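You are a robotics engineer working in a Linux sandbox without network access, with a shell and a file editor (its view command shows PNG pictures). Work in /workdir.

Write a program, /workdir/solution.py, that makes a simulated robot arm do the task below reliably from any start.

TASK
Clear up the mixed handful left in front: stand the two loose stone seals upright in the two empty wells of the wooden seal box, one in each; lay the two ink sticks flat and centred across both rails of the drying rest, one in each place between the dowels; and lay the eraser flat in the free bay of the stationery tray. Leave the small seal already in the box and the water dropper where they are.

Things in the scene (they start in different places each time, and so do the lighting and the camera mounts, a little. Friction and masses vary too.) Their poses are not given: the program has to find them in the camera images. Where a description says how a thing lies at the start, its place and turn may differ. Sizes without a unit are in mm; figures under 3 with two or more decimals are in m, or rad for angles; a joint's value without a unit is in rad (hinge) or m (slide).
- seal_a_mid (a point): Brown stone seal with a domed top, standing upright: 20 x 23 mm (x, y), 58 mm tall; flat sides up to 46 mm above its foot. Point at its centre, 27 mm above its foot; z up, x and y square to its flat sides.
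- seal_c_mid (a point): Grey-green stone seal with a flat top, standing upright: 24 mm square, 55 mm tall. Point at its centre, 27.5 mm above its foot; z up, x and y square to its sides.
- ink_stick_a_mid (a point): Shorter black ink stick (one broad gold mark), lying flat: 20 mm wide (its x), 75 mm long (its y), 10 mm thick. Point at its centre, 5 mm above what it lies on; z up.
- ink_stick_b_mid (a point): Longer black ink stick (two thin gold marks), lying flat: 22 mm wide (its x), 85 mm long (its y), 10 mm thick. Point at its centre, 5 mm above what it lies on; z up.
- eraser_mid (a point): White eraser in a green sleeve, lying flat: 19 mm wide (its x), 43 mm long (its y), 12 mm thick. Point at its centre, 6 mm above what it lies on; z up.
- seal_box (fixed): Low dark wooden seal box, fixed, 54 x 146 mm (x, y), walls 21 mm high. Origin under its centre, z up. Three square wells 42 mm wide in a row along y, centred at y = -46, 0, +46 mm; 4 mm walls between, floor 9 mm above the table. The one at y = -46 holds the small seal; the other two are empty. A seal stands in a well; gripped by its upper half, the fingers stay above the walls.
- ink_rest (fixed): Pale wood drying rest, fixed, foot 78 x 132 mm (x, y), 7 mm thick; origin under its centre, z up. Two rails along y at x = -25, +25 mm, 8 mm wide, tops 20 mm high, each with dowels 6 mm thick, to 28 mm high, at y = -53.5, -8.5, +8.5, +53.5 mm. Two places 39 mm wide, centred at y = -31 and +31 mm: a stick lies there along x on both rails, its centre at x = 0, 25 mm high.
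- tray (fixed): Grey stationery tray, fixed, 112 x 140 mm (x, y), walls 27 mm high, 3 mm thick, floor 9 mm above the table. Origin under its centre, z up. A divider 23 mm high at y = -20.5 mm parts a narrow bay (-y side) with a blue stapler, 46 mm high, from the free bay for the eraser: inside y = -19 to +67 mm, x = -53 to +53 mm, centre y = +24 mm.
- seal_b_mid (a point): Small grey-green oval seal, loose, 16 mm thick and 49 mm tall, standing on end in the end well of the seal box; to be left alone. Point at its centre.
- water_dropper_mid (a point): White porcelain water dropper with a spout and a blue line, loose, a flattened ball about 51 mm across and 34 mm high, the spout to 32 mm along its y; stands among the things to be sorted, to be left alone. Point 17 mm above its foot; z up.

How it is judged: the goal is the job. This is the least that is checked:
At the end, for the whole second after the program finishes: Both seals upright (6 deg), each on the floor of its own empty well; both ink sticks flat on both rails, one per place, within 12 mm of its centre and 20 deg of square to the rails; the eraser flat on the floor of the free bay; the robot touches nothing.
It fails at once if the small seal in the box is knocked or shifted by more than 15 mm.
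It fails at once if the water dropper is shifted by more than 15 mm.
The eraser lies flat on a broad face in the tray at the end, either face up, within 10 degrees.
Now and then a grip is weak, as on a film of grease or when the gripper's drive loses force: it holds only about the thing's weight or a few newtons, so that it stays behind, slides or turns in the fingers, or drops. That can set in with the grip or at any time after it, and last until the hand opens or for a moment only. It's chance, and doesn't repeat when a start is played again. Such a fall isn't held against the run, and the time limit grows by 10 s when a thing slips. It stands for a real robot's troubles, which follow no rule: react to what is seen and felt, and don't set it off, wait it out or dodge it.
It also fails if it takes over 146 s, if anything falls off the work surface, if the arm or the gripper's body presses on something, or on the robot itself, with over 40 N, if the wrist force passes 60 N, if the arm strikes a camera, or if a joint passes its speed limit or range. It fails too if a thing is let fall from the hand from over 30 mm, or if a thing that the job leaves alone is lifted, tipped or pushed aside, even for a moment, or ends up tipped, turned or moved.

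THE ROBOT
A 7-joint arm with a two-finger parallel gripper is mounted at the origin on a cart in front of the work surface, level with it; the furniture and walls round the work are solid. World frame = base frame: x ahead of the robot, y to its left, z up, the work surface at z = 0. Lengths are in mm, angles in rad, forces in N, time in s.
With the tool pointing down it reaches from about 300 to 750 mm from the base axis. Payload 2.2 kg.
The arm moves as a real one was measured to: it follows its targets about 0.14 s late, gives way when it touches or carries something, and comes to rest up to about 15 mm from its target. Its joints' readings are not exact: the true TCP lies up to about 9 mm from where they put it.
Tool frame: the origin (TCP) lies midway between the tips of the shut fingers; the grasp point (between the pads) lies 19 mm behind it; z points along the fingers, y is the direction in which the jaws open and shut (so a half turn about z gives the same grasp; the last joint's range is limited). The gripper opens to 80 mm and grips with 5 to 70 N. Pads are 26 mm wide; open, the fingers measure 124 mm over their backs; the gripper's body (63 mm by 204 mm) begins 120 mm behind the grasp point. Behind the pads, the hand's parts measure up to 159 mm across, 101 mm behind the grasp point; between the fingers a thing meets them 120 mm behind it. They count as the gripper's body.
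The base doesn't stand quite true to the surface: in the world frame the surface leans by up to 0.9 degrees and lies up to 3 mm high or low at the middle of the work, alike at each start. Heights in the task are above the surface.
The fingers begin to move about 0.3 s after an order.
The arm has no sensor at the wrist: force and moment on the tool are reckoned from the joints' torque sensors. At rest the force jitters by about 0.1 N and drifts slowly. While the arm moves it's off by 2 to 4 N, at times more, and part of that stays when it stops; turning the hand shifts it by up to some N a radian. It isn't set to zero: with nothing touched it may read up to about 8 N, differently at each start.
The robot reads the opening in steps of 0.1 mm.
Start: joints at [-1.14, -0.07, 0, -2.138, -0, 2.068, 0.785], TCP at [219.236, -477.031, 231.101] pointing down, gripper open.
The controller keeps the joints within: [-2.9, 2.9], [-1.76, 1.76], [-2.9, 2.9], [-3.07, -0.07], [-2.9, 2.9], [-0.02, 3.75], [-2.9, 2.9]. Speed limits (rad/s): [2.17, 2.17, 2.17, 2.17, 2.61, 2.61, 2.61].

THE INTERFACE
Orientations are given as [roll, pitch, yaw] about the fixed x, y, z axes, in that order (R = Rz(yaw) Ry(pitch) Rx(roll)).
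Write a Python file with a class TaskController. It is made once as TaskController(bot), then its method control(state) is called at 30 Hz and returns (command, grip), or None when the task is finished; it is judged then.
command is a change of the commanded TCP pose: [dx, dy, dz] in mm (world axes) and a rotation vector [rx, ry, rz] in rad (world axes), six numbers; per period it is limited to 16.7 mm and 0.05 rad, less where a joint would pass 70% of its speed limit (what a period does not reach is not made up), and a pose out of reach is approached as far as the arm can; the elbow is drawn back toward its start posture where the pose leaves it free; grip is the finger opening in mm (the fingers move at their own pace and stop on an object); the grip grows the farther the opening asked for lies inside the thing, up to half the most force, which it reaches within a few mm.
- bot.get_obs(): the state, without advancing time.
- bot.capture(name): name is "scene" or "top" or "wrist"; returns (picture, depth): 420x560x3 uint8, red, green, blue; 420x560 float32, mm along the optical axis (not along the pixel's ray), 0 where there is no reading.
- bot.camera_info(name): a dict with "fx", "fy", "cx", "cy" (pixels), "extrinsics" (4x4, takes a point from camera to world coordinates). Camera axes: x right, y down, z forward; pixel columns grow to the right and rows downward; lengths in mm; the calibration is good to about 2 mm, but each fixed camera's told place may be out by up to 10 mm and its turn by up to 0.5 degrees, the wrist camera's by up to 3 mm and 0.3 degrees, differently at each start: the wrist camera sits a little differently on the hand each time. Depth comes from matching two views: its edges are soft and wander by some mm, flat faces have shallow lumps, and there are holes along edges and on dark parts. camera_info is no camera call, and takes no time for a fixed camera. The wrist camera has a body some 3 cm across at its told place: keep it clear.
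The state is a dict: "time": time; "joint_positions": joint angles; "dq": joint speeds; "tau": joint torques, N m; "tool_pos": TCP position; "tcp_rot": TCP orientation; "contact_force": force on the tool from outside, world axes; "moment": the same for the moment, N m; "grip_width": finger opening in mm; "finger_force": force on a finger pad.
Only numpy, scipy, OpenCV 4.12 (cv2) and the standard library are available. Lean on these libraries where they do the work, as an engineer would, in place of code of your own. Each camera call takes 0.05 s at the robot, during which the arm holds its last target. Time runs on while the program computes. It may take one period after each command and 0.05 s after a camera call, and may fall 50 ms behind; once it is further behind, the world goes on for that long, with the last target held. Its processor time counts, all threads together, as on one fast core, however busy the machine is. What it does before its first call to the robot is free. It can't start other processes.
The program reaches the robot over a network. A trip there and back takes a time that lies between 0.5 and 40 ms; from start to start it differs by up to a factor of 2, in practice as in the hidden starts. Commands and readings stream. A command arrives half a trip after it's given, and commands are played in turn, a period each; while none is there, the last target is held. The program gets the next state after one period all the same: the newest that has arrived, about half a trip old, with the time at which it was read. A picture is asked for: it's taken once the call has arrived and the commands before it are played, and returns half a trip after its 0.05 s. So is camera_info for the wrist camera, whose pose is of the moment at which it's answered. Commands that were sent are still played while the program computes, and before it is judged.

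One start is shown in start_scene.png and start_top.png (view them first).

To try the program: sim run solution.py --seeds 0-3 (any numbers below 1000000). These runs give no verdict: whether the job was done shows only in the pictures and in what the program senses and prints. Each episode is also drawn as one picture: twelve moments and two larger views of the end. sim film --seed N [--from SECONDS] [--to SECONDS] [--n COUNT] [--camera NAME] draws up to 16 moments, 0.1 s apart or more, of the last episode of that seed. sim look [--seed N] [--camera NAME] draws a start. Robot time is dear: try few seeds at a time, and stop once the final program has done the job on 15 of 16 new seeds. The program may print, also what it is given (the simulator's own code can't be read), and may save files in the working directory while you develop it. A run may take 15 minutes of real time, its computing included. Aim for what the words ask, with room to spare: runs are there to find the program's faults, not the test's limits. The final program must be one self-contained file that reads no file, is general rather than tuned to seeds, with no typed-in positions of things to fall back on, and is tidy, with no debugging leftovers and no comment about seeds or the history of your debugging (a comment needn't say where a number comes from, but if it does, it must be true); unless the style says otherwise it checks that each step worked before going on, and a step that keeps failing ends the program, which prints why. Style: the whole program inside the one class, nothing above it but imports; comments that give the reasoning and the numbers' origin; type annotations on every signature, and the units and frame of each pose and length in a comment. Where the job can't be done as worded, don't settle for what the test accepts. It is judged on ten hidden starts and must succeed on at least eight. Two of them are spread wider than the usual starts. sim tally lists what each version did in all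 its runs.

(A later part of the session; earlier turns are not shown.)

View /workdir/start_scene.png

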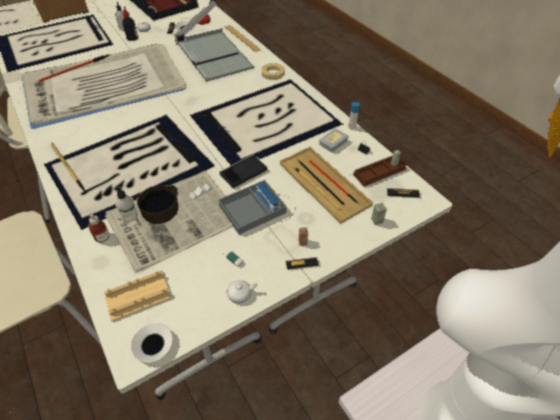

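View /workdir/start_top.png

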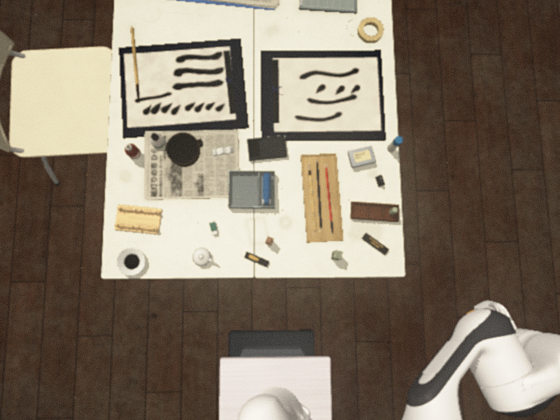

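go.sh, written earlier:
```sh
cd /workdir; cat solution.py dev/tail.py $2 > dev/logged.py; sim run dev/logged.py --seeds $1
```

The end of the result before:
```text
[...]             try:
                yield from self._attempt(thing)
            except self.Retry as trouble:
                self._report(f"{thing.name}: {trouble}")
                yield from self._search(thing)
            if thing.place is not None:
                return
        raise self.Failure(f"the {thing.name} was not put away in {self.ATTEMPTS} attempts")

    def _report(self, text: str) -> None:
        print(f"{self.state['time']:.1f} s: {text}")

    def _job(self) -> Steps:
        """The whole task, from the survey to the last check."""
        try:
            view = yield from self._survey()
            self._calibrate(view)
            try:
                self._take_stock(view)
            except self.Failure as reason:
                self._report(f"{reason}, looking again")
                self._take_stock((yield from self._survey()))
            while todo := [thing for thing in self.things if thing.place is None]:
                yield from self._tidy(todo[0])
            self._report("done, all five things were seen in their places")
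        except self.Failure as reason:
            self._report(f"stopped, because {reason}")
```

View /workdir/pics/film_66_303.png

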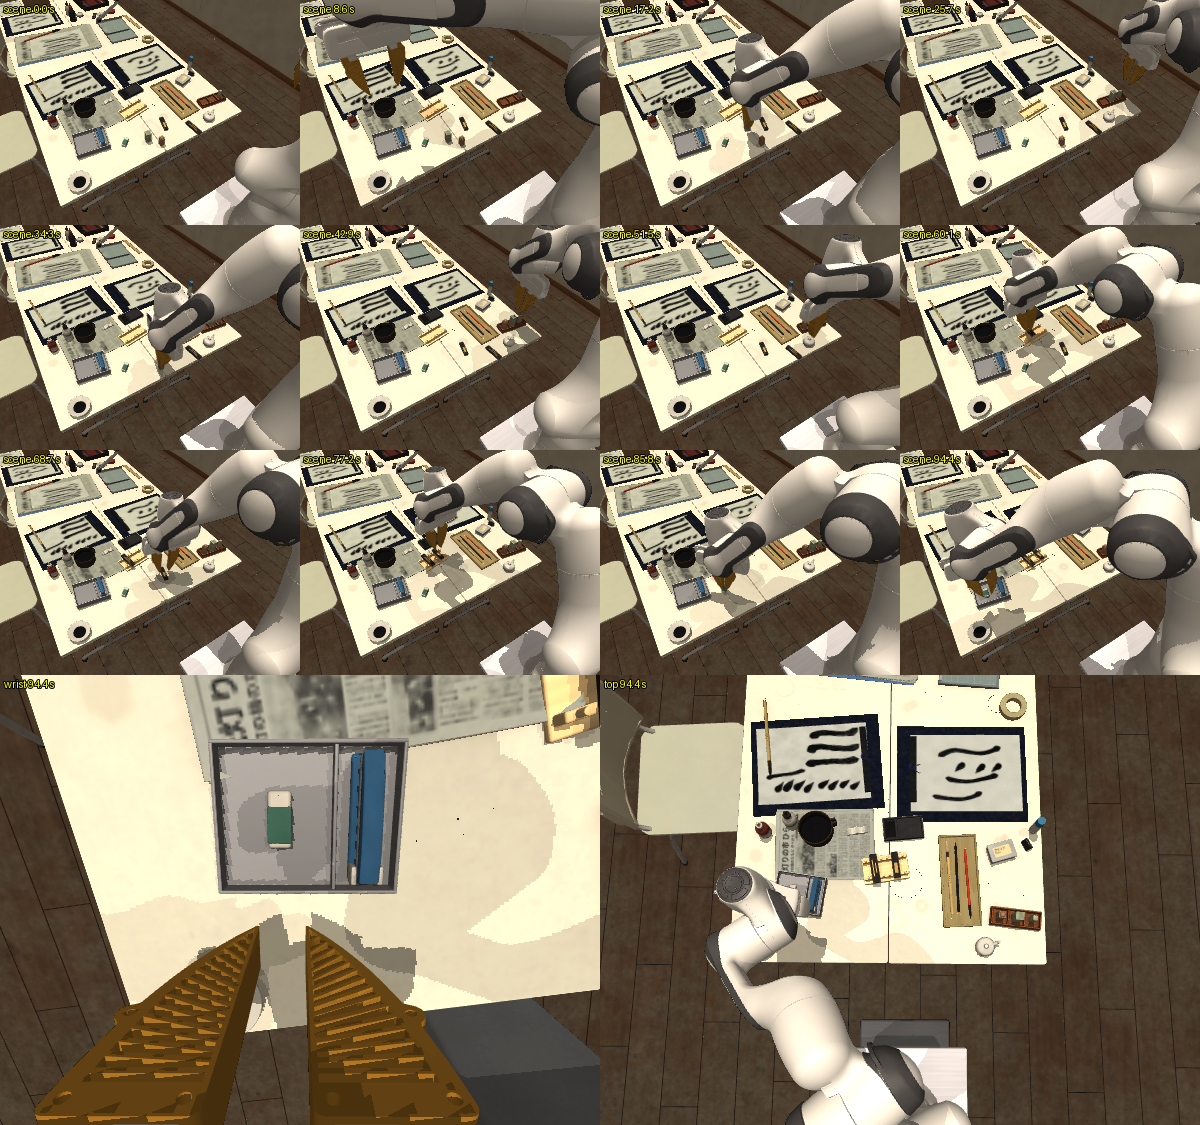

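```bash
cd /workdir && sim run solution.py --seeds 304-309 2>&1 | tail -50
```

```text
seed 304: ran (88.58 s, 2.59 s of it while the program computed)
  peaks (forces smoothed over 0.04 s; joint_speed as a share of its limit): {'wrist_N': 3.47, 'joint_speed': 0.57}
  printed:
    87.1 s: done, all five things were seen in their places
seed 305: ran (99.81 s, 2.98 s of it while the program computed)
  peaks (forces smoothed over 0.04 s; joint_speed as a share of its limit): {'wrist_N': 5.57, 'joint_speed': 0.59}
  printed:
    47.1 s: long ink stick: it slipped out of the fingers
    98.3 s: done, all five things were seen in their places
seed 306: ran (121.35 s, 3.77 s of it while the program computed)
  peaks (forces smoothed over 0.04 s; joint_speed as a share of its limit): {'wrist_N': 5.43, 'joint_speed': 0.5}
  printed:
    18.4 s: grey-green seal: it slipped out of the fingers
    74.3 s: short ink stick: it slipped out of the fingers
    81.0 s: short ink stick: the fingers closed on nothing
    88.0 s: short ink stick: the fingers closed on nothing
    119.8 s: done, all five things were seen in their places
seed 307: ran (90.3 s, 2.67 s of it while the program computed)
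  peaks (forces smoothed over 0.04 s; joint_speed as a share of its limit): {'wrist_N': 5.91, 'joint_speed': 0.56}
  printed:
    88.8 s: done, all five things were seen in their places
seed 308: ran (91.59 s, 2.37 s of it while the program computed)
  peaks (forces smoothed over 0.04 s; joint_speed as a share of its limit): {'wrist_N': 5.81, 'joint_speed': 0.51}
  printed:
    90.1 s: done, all five things were seen in their places
seed 309: ran (95.38 s, 2.7 s of it while the program computed)
  peaks (forces smoothed over 0.04 s; joint_speed as a share of its limit): {'wrist_N': 6.1, 'joint_speed': 0.59}
  printed:
    93.9 s: done, all five things were seen in their places
seed 304 drawn, picture: /workdir/pics/film_72_304.png
seed 305 drawn, picture: /workdir/pics/film_72_305.png
seed 306 drawn, picture: /workdir/pics/film_72_306.png
seed 307 drawn, picture: /workdir/pics/film_72_307.png
seed 308 drawn, picture: /workdir/pics/film_72_308.png
seed 309 drawn, picture: /workdir/pics/film_72_309.png
6 run
```

```bash
cd /workdir && sim film --seed 306 --from 70 --to 98 --n 16 --camera wrist; sim film --seed 306 --from 15 --to 26 --n 12 --camera wrist; cat dev/tail.py; cat dev/go.sh
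```

```text
picture: /workdir/pics/part_3_306.png
picture: /workdir/pics/part_4_306.png

import pickle as _pk, time as _tm
np.set_printoptions(precision=1,suppress=True,linewidth=200)
_Base=TaskController
class _Bot:
    def __init__(s,b): s.b=b;s.caps=[]
    def capture(s,n): s.c=s.b.capture(n);return s.c
    def camera_info(s,n): s.i=s.b.camera_info(n);return s.i
    def get_obs(s): s.o=s.b.get_obs();return s.o
class TaskController(_Base):
    def __init__(s,bot):
        s.log=[];s.caps=[];super().__init__(_Bot(bot));s.id=int(abs(s.state['contact_force'][0])*1e4);print('log',s.id)
    def P(s,*a): print(f"[{s.state['time']:.1f}]",*a)
    def control(s,st):
        try: r=super().control(st)
        except Exception:
            import traceback;print(traceback.format_exc());r=None
        s.log.append((dict(st),s.pose.copy(),s.trim.copy(),s.grip,bool(s.hold)))
        if r is None:
            _pk.dump(s.log,open(f'dev/data/r_{s.id}.pkl','wb'))
        return r
    def _look(s):
        snap=dict(things=[(t.centre.copy(),t.axes.copy(),t.place) for t in s.things],fix=[f.pose.copy() for f in s.fixtures],shift=s.camera_shift,hold=s.hold and (s.things.index(s.hold.thing),s.hold.axes.copy(),s.hold.centre.copy(),s.hold.pitch))
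        v=super()._look();s.caps.append(('wrist',*s.bot.c,s.bot.i,s.bot.o,snap))
        with open(f'dev/data/c_{s.id}.pkl','ab' if len(s.caps)>1 else 'wb') as f: _pk.dump(s.caps[-1],f)
        return v
    def _spot(s,t,v,r):
        c=t.centre.copy();k=super()._spot(t,v,r);f=t.home
        s.P('#%d spot'%(len(s.caps)-1),t.name,k,t.centre,'d',t.centre-c,'tilt',np.degrees(np.arccos(np.clip(t.axes[2,2],-1,1))).round(1),'local',s._local(t.centre,f.pose),round((np.degrees(np.arctan2(t.axes[1,0],t.axes[0,0])-f.pose[2])+45)%90-45));return k
    def _check_hold(s,v):
        h=s.hold;c,p=h.centre.copy(),h.pitch;r=super()._check_hold(v);s.P('#%d hold'%(len(s.caps)-1),c,round(np.degrees(p),1),'->',h.centre,round(np.degrees(h.pitch),1),'w',round(s.state['grip_width'],1),'F',round(s.state['finger_force'],1));return r
    def _refit_fixture(s,f,v):
        p=f.pose.copy();super()._refit_fixture(f,v)
        if s.hold: s.P('  refit',f.name,(f.pose-p)*[1,1,57.3])
    def _descend(s,g):
        f=s.state['contact_force'][2];r=yield from super()._descend(g);s.P('  descend',-s._error(g)[:3],'dF',round(s.state['contact_force'][2]-f,1),'open',round(s.grip));return r
    def _grasp(s,t,tip,a,o):
        s.P('  grip room',round(s._room(s._obstacles(t),tip,a,o),1),'open',round(o),'off',tip-t.centre,np.degrees(a));yield from super()._grasp(t,tip,a,o)
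cd /workdir; cat solution.py dev/tail.py $2 > dev/logged.py; sim run dev/logged.py --seeds $1
```

View /workdir/pics/part_3_306.png

View /workdir/pics/part_4_306.png

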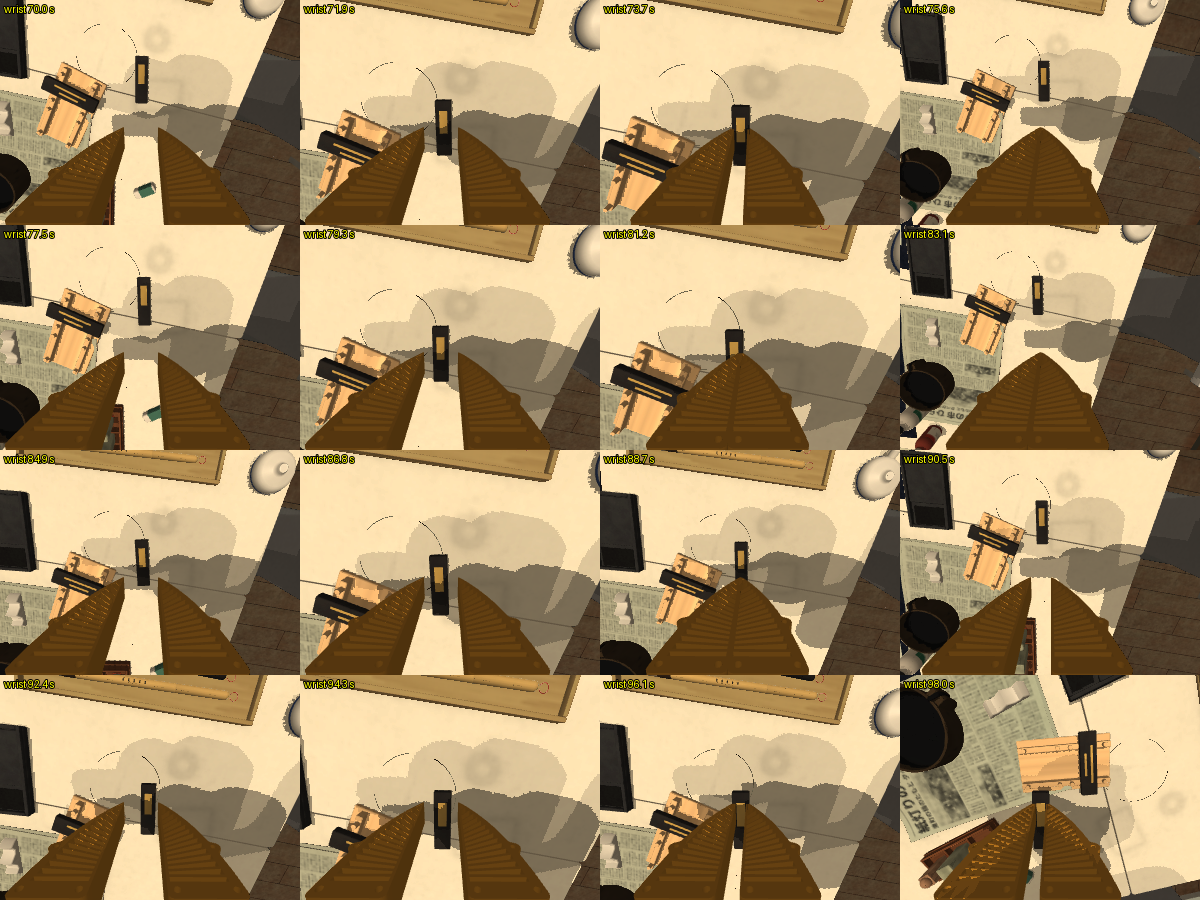

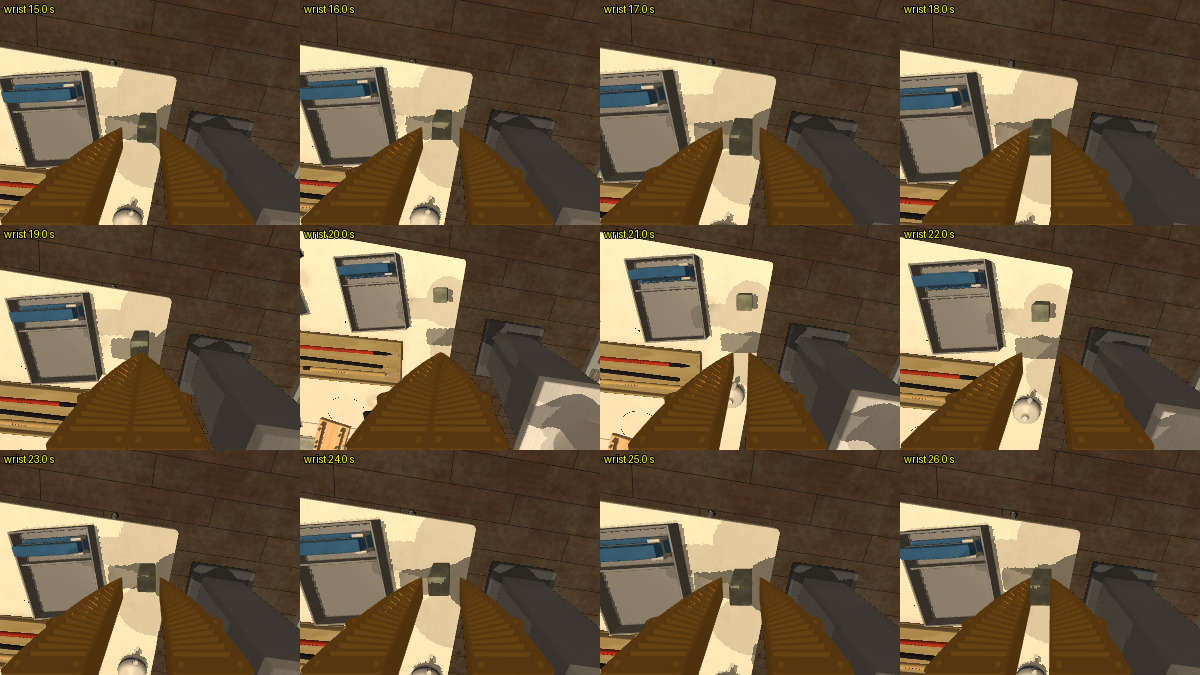

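```bash
cd /workdir && bash dev/go.sh 306 2>&1 | tail -90; cat dev/rep.py dev/show.py
```

```text
seed 306: ran (92.8 s, 2.69 s of it while the program computed)
  peaks (forces smoothed over 0.04 s; joint_speed as a share of its limit): {'wrist_N': 5.74, 'joint_speed': 0.51}
  printed:
    log 5884
    [13.8] #3 spot grey-green seal True [ 408.7 -324.5   27.7] d [-1.5  7.2 -0.2] tilt 0.0 local [-282.9 -584.6] -5
    [13.8]   grip room 99.0 open 44 off [0. 0. 2.] [5.8 0. ]
    [17.5]   descend [-0.8  0.7  0.6] dF 1.7 open 44
    [18.9] #4 hold [-0.3 -0.  -1.3] 0.0 -> [ 1.5  0.  -1.6] 1.1 w 21.9 F 35.0
    [24.5] #5 hold [ 1.5  0.  -1.6] 1.1 -> [ 2.1  0.  -1.5] 0.6 w 21.9 F 35.0
    [24.5]   refit seal box [-0.6  1.8 -0.6]
    [27.2]   descend [-0.9 -0.4  0.3] dF 5.7 open 0
    [30.1] #6 spot grey-green seal True [579.7 302.8  36.4] d [ 0.9 -0.9 -0.1] tilt 0.0 local [ 1.3 -1.1] 1
    [31.8] #7 spot brown seal True [433.5 247.8  28.4] d [-2.7  3.2  0.8] tilt 0.0 local [-152.1  -30.3] -43
    [31.8]   grip room 99.0 open 43 off [0. 0. 2.] [57.1  0. ]
    [35.2]   descend [-0.8 -0.4  0.5] dF 0.9 open 43
    [36.8] #8 hold [ 0.1  0.  -1.3] 0.0 -> [ 0.4  0.  -2.3] 0.6 w 17.7 F 35.0
    [38.7] #9 hold [ 0.4  0.  -2.3] 0.6 -> [ 0.6  0.  -2.2] -0.1 w 17.7 F 35.0
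    [38.7]   refit seal box [ 0.2  0.5 -0.3]
    [41.4]   descend [-0.3 -0.4  0. ] dF 1.7 open 0
    [44.4] #10 spot brown seal True [570.6 347.4  37.4] d [-0.3 -2.1 -0.6] tilt 0.0 local [-0.  44.2] -1
    [44.4] #10 spot grey-green seal True [579.6 303.3  36.3] d [-0.1  0.5 -0.2] tilt 0.0 local [ 0.9 -0.8] 1
    [47.1] #11 spot long ink stick True [485.3 107.4   5.3] d [-1.   7.6  0.3] tilt 0.8 local [-176.2  -29.9] 3
    [47.1]   grip room 51.3 open 42 off [ 0.   0.  -2.7] [-10.9   0. ]
    [50.0]   descend [-1.4 -0.4 -0.6] dF -1.9 open 42
    [52.0] #12 hold [-0.9 -0.   2.3] -0.1 -> [-2.3  0.   1.3] 0.3 w 19.2 F 35.0
    [54.8] #13 hold [-2.3  0.   1.3] 0.3 -> [-2.8  0.   1.3] 0.3 w 19.2 F 35.0
    [54.8]   refit drying rest [-1.6  7.3 -0.3]
    [57.3]   descend [-0.5  0.1  0.7] dF 0.5 open 0
    [59.9] #14 spot long ink stick True [655.8  71.3  24.9] d [ 1.4 -0.5 -0.1] tilt 0.8 local [  0.8 -31.5] -1
    [61.7] #15 spot short ink stick True [556.1  27.8   4.7] d [-1.   7.7  0.5] tilt 0.6 local [-85.5 -97.7] 26
    [61.7]   grip room 31.4 open 40 off [ 0.   0.  -2.2] [-77.9   0. ]
    [65.0]   descend [-0.5  0.9  0.4] dF 1.8 open 40
    [66.9] #16 hold [ 0.3 -0.   1.9] 0.0 -> [-0.   0.   0.8] -0.7 w 17.2 F 35.0
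    [69.3] #17 hold [-0.   0.   0.8] -0.7 -> [-0.5  0.   0.8] -0.4 w 17.2 F 35.0
    [69.3]   refit drying rest [-0.   1.4 -0.1]
    [71.9]   descend [-0.3 -0.3  0.6] dF 0.6 open 0
    [74.5] #18 spot short ink stick True [672.  132.5  24.5] d [ 1.9 -1.1 -0.5] tilt 0.5 local [ 1.6 31.7] 0
    [74.5] #18 spot long ink stick True [656.2  71.6  25. ] d [0.4 0.2 0.1] tilt 1.5 local [  1.2 -31.2] 1
    [76.4] #19 spot eraser True [500.9 232.2   6.6] d [-1.3  2.5  0.7] tilt 1.3 local [ 64.1 543.3] 27
    [76.4]   grip room 38.1 open 39 off [ 0.  0. -4.] [38.4  0. ]
    [79.4]   descend [-0.6 -0.8  0.3] dF -1.4 open 39
    [81.4] #20 hold [-0.2  0.   3.6] 0.8 -> [-0.7  0.   3.1] 1.9 w 15.4 F 35.0
    [85.9] #21 hold [-0.7  0.   3.1] 1.9 -> [-0.4  0.   3. ] 1.6 w 15.4 F 35.0
    [85.9]   refit tray [1.4 6.9 1. ]
    [88.5]   descend [-0.2  0.4  1.3] dF 5.2 open 0
    [91.2] #22 spot eraser True [ 540.9 -284.6   15.6] d [ 0.7 -1.8  0.6] tilt 1.2 local [-0.8 22.5] -1
    91.2 s: done, all five things were seen in their places
seed 306 drawn, picture: /workdir/pics/film_73_306.png
1 run
import sys,pickle,glob,time,numpy as np,cv2
sys.path.insert(0,'/workdir')
from solution import TaskController as T
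np.set_printoptions(precision=1,suppress=True,linewidth=200)
def load(i):
    f=open(f'/workdir/dev/data/c_{i}.pkl','rb');o=[]
    try:
        while 1:o.append(pickle.load(f))
    except EOFError: return o
class Bot:
    def set(s,c): s.c=c
    def capture(s,n): return s.c[1],s.c[2]
    def camera_info(s,n): return s.c[3]
    def get_obs(s): return s.c[4]
def make(caps,cls=T):
    b=Bot();b.set(caps[0]);c=cls(b);vs=[]
    for k in caps[:3]: b.set(k);vs.append((k[4]['tool_pos'][1],c._look()))
    v=c._merge(vs);c._calibrate(v);c._take_stock(v);return c
def at(c,cap):
    c.bot.set(cap);c.state=cap[4];s=cap[5]
    for t,(p,a,pl) in zip(c.things,s['things']): t.centre,t.axes,t.place=p.copy(),a.copy(),pl
    for f,p in zip(c.fixtures,s['fix']): f.pose=p.copy()
    h=s['hold'];c.hold=h and c.Hold(c.things[h[0]],h[1].copy(),h[2].copy(),h[3])
    return c._look()
import pickle,sys,cv2,numpy as np
# show.py id idx...
from rep import load
caps=load(sys.argv[1])
rows=[]
for i in map(int,sys.argv[2:]):
    n,im,d,ci,st,_=caps[i]
    v,u=np.mgrid[:420,:560];P=np.dstack([(u-ci['cx'])/ci['fx']*d,(v-ci['cy'])/ci['fy']*d,d]);E=ci['extrinsics'];W=P@E[:3,:3].T+E[:3,3]
    h=cv2.applyColorMap(np.clip((W[...,2]+10)*1.8,0,255).astype(np.uint8),cv2.COLORMAP_TURBO);h[d==0]=0
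    r=cv2.resize(np.hstack([im[60:380,100:460,::-1],h[60:380,100:460]]),None,fx=1.4,fy=1.4,interpolation=cv2.INTER_CUBIC);cv2.putText(r,f"#{i} t={st['time']:.1f}",(5,20),0,.7,(255,0,255),2);rows.append(r)
if len(rows)%2: rows.append(rows[0]*0)
cv2.imwrite('m.png',np.vstack([np.hstack(rows[i:i+2]) for i in range(0,len(rows),2)]))
```

```bash
cd /workdir && cat > dev/dz.py <<'E'
import pickle,sys,numpy as np
np.set_printoptions(precision=1,suppress=True,linewidth=200)
L=pickle.load(open(f'dev/data/r_{sys.argv[1]}.pkl','rb'))
a,b=map(float,sys.argv[2:4])
for s,p,t,g,h in L[::2]:
    if a<s['time']<b: print(round(s['time'],2),'want z',round(p[2],1),'err',s['tool_pos']-p[:3],'F',s['contact_force'],'trim',t[:3],'w',round(s['grip_width'],1),round(s['finger_force'],1))
E
python3 dev/dz.py 5884 62.5 66.9; ls -t dev/data/r_* | wc -l
```

```text
62.57 want z 40.2 err [-6.1  9.8 48. ] F [-2.1 -1.3  4. ] trim [ 2.7 -2.7 -3.7] w 40.1 0.0
62.63 want z 33.3 err [-5.4  1.7 42.4] F [-0.3 -1.6  3.3] trim [ 3.  -2.6 -5. ] w 40.1 0.0
62.7 want z 30.8 err [-5.2 -3.3 30.5] F [-0.1 -1.   2.1] trim [ 3.6 -2.1 -6.3] w 40.1 0.0
62.77 want z 30.8 err [-5.5 -5.4 16.2] F [-0.7 -0.6  1.3] trim [ 4.4 -1.1 -7.6] w 40.1 0.0
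62.83 want z 30.8 err [-6.5 -4.9  3.8] F [ 0.6 -0.4  1.4] trim [ 5.7  0.  -7.9] w 40.1 0.0
62.9 want z 30.8 err [-7.6 -2.8 -4.9] F [-0.9 -0.6  0.3] trim [ 7.6  0.9 -6.7] w 40.1 0.0
62.97 want z 30.8 err [-7.4  0.  -8.9] F [-0.5 -0.9 -0.2] trim [ 9.6  1.1 -4.4] w 40.1 0.0
63.03 want z 30.8 err [-4.8  2.4 -8.2] F [-1.9 -0.1  1.6] trim [11.1  0.6 -2.1] w 40.1 0.0
63.1 want z 30.8 err [ 0.1  3.4 -5. ] F [-1.7 -0.8  2.9] trim [11.4 -0.3 -0.5] w 40.1 0.0
63.17 want z 30.8 err [ 4.3  3.  -1.9] F [-0.5 -1.4  2. ] trim [10.5 -1.1  0.2] w 40.1 0.0
63.23 want z 30.8 err [6.2 1.5 0. ] F [-1.4 -0.2  2. ] trim [ 8.9 -1.6  0.3] w 40.1 0.0
63.3 want z 30.8 err [ 5.8 -0.4  0.5] F [-1.2 -0.7  1.8] trim [ 7.3 -1.6  0.1] w 40.1 0.0
63.37 want z 30.8 err [ 4.6 -1.8  0.1] F [-1.9 -0.5  1.7] trim [ 6.  -1.2  0.1] w 40.1 0.0
63.43 want z 30.8 err [ 3.7 -2.1 -0.2] F [-1.6 -0.4  1.2] trim [ 5.  -0.7  0.1] w 40.1 0.0
63.5 want z 30.8 err [ 3.5 -1.3 -0.3] F [-1.1 -0.1  2.2] trim [ 4.1 -0.3  0.2] w 40.1 0.0
63.57 want z 30.8 err [ 3.4  0.1 -0.3] F [ 0.  -0.7  1. ] trim [ 3.2 -0.2  0.3] w 40.1 0.0
63.63 want z 30.8 err [ 3.2  1.5 -0.4] F [ 0.6 -0.1  2.4] trim [ 2.3 -0.5  0.3] w 40.1 0.0
63.7 want z 30.8 err [ 2.9  2.3 -0.6] F [0.3 0.1 1.7] trim [ 1.5 -1.1  0.5] w 40.1 0.0
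63.77 want z 30.8 err [ 2.4  2.4 -0.9] F [-0.4  0.5  1.4] trim [ 0.8 -1.7  0.7] w 40.1 0.0
63.83 want z 30.4 err [ 1.8  1.7 -0.9] F [ 0.3 -0.8  0.9] trim [-0.2 -0.2  0.2] w 40.1 0.0
63.9 want z 28.8 err [1.2 0.9 0.7] F [-0.6 -1.1  1.7] trim [-0.6 -0.5  0.5] w 40.1 0.0
63.97 want z 25.8 err [0.7 0.1 3.8] F [-0.8 -1.5  1.2] trim [-0.8 -0.6  0.7] w 40.1 0.0
64.03 want z 22.4 err [ 0.1 -0.3  7.2] F [ 0.2 -1.6  1.7] trim [-0.9 -0.5  0.7] w 40.1 0.0
64.1 want z 19.6 err [-0.7 -0.2  9.4] F [ 0.1 -1.3  2.1] trim [-0.8 -0.5  0.4] w 40.1 0.0
64.17 want z 17.3 err [-1.6  0.3 10.8] F [ 0.1 -2.2  1.8] trim [-0.4 -0.5 -0.2] w 40.1 0.0
64.23 want z 15.3 err [-2.5  1.  11.5] F [1.7 1.  1.8] trim [ 0.1 -0.7 -1.3] w 40.1 0.0
64.3 want z 13.6 err [-3.4  1.4 11.6] F [-0.6 -0.7  2.9] trim [ 0.9 -1.  -2.7] w 40.1 0.0
64.37 want z 12.2 err [-4.1  1.6 11.1] F [-0.  -0.9  3.8] trim [ 1.9 -1.4 -4.3] w 40.1 0.0
64.43 want z 11.0 err [-4.3  1.4  9.9] F [-0.  -0.7  4.1] trim [ 3.  -1.8 -5.8] w 40.1 0.0
64.5 want z 10.0 err [-4.3  1.   7.9] F [ 0.3 -0.2  2.6] trim [ 4.1 -2.1 -7.1] w 40.1 0.0
64.57 want z 9.2 err [-4.4  0.4  5.3] F [-1.4 -0.1  2.4] trim [ 5.2 -2.2 -7.9] w 40.1 0.0
64.63 want z 8.5 err [-4.7  0.   2.7] F [-1.1 -1.5  3.2] trim [ 6.4 -2.2 -8.1] w 40.1 0.0
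64.7 want z 8.4 err [-5.  -0.1  0.2] F [-1.6 -0.8  2.8] trim [ 7.7 -2.2 -7.8] w 40.1 0.0
64.77 want z 8.4 err [-4.9 -0.  -1.3] F [-2.9 -0.6  3.9] trim [ 9.1 -2.2 -7.3] w 40.1 0.0
64.83 want z 8.4 err [-4.   0.3 -1.6] F [-2.1 -0.8  3.2] trim [10.2 -2.3 -6.8] w 40.1 0.0
64.9 want z 8.4 err [-2.3  0.7 -0.8] F [-0.6 -0.4  2.9] trim [10.9 -2.4 -6.5] w 40.1 0.0
64.97 want z 8.4 err [-0.5  0.9  0.4] F [-1.7  0.1  2.8] trim [11.1 -2.5 -6.4] w 40.1 0.0
65.03 want z 8.4 err [0.9 0.8 1.2] F [-0.8  0.6  3.1] trim [11.1 -2.5 -6.4] w 40.1 0.0
65.1 want z 8.4 err [1.4 0.6 1.5] F [-1.4  0.2  3.7] trim [11.1 -2.5 -6.4] w 40.1 0.0
65.17 want z 8.4 err [1.3 0.4 1.3] F [-1.7 -0.4  4.1] trim [11.1 -2.5 -6.4] w 40.1 0.0
65.23 want z 8.4 err [1.1 0.2 1. ] F [-1.1 -0.3  3.7] trim [11.1 -2.5 -6.4] w 40.1 0.0
65.3 want z 8.4 err [0.9 0.2 0.7] F [-1.2 -0.4  2.7] trim [11.1 -2.5 -6.4] w 40.1 0.0
65.37 want z 8.4 err [0.8 0.3 0.4] F [-1.1 -0.3  2.8] trim [11.1 -2.5 -6.4] w 36.7 0.0
65.43 want z 8.4 err [0.7 0.3 0.4] F [-1.2 -0.6  3.1] trim [11.1 -2.5 -6.4] w 30.8 0.0
65.5 want z 8.4 err [0.7 0.4 0.4] F [-0.8 -1.   3.2] trim [11.1 -2.5 -6.4] w 24.3 0.0
65.57 want z 8.4 err [0.7 0.4 0.4] F [-1.1 -0.7  3. ] trim [11.1 -2.5 -6.4] w 17.8 10.5
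65.63 want z 8.4 err [0.7 0.4 0.3] F [-1.  -0.8  3.1] trim [11.1 -2.5 -6.4] w 17.2 35.0
65.7 want z 8.9 err [ 0.7  0.4 -0.1] F [-1.  -0.8  3.3] trim [11.  -2.6 -6.5] w 17.2 35.0
65.77 want z 12.0 err [ 0.7  0.4 -3.2] F [-1.  -0.8  3.5] trim [10.8 -2.7 -6.6] w 17.2 35.0
65.83 want z 17.6 err [ 0.8  0.4 -8.8] F [-1.1 -0.6  2.6] trim [10.7 -2.8 -6.5] w 17.2 35.0
65.9 want z 24.1 err [  0.9   0.3 -15.2] F [-0.8 -0.8  1.7] trim [10.4 -2.9 -6.2] w 17.2 35.0
65.97 want z 29.9 err [  1.3   0.2 -20.3] F [-1.4  0.8  2. ] trim [10.2 -2.9 -5.3] w 17.2 35.0
66.03 want z 33.5 err [  2.    0.1 -22.2] F [0.1 1.3 0.7] trim [ 9.9 -2.9 -3.9] w 17.2 35.0
66.1 want z 34.0 err [  3.2   0.2 -19.1] F [-1.3 -1.6  0.6] trim [ 9.3 -3.  -2. ] w 17.2 35.0
66.17 want z 34.0 err [  4.4   0.4 -13.8] F [-0.5 -1.3 -0.2] trim [ 8.3 -3.1  0.2] w 17.2 35.0
66.23 want z 34.0 err [ 5.2  0.5 -7.9] F [-1.5 -1.3  1.6] trim [ 7.1 -3.2  2. ] w 17.2 35.0
66.3 want z 34.0 err [ 5.5  0.5 -2.2] F [ 0.1 -1.1 -0. ] trim [ 5.6 -3.3  2.8] w 17.2 35.0
66.37 want z 34.0 err [5.8 0.5 2.4] F [-0.5 -1.1  1.6] trim [ 4.1 -3.5  2.4] w 17.2 35.0
66.43 want z 34.0 err [5.7 0.4 5. ] F [ 0.9 -1.5  2.4] trim [ 2.5 -3.6  1.2] w 17.2 35.0
66.5 want z 34.0 err [4.7 0.2 5.1] F [ 0.8 -0.7  3.3] trim [ 1.2 -3.6 -0.2] w 17.2 35.0
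66.57 want z 34.0 err [ 2.2 -0.1  3.4] F [-0.4 -1.   2.5] trim [ 0.4 -3.6 -1.3] w 17.2 35.0
66.63 want z 34.0 err [-0.9 -0.3  1.3] F [ 0.6 -1.7  2.2] trim [ 0.5 -3.6 -1.8] w 17.2 35.0
66.7 want z 34.0 err [-3.1 -0.3 -0.2] F [-0.2 -1.8  2.1] trim [ 1.2 -3.5 -1.8] w 17.2 35.0
66.77 want z 34.0 err [-3.4 -0.3 -0.8] F [ 0.2 -1.8  2. ] trim [ 2.1 -3.4 -1.6] w 17.2 35.0
66.83 want z 34.0 err [-2.5 -0.1 -0.6] F [-1.3 -1.5  1.6] trim [ 2.8 -3.4 -1.4] w 17.2 35.0
30
```

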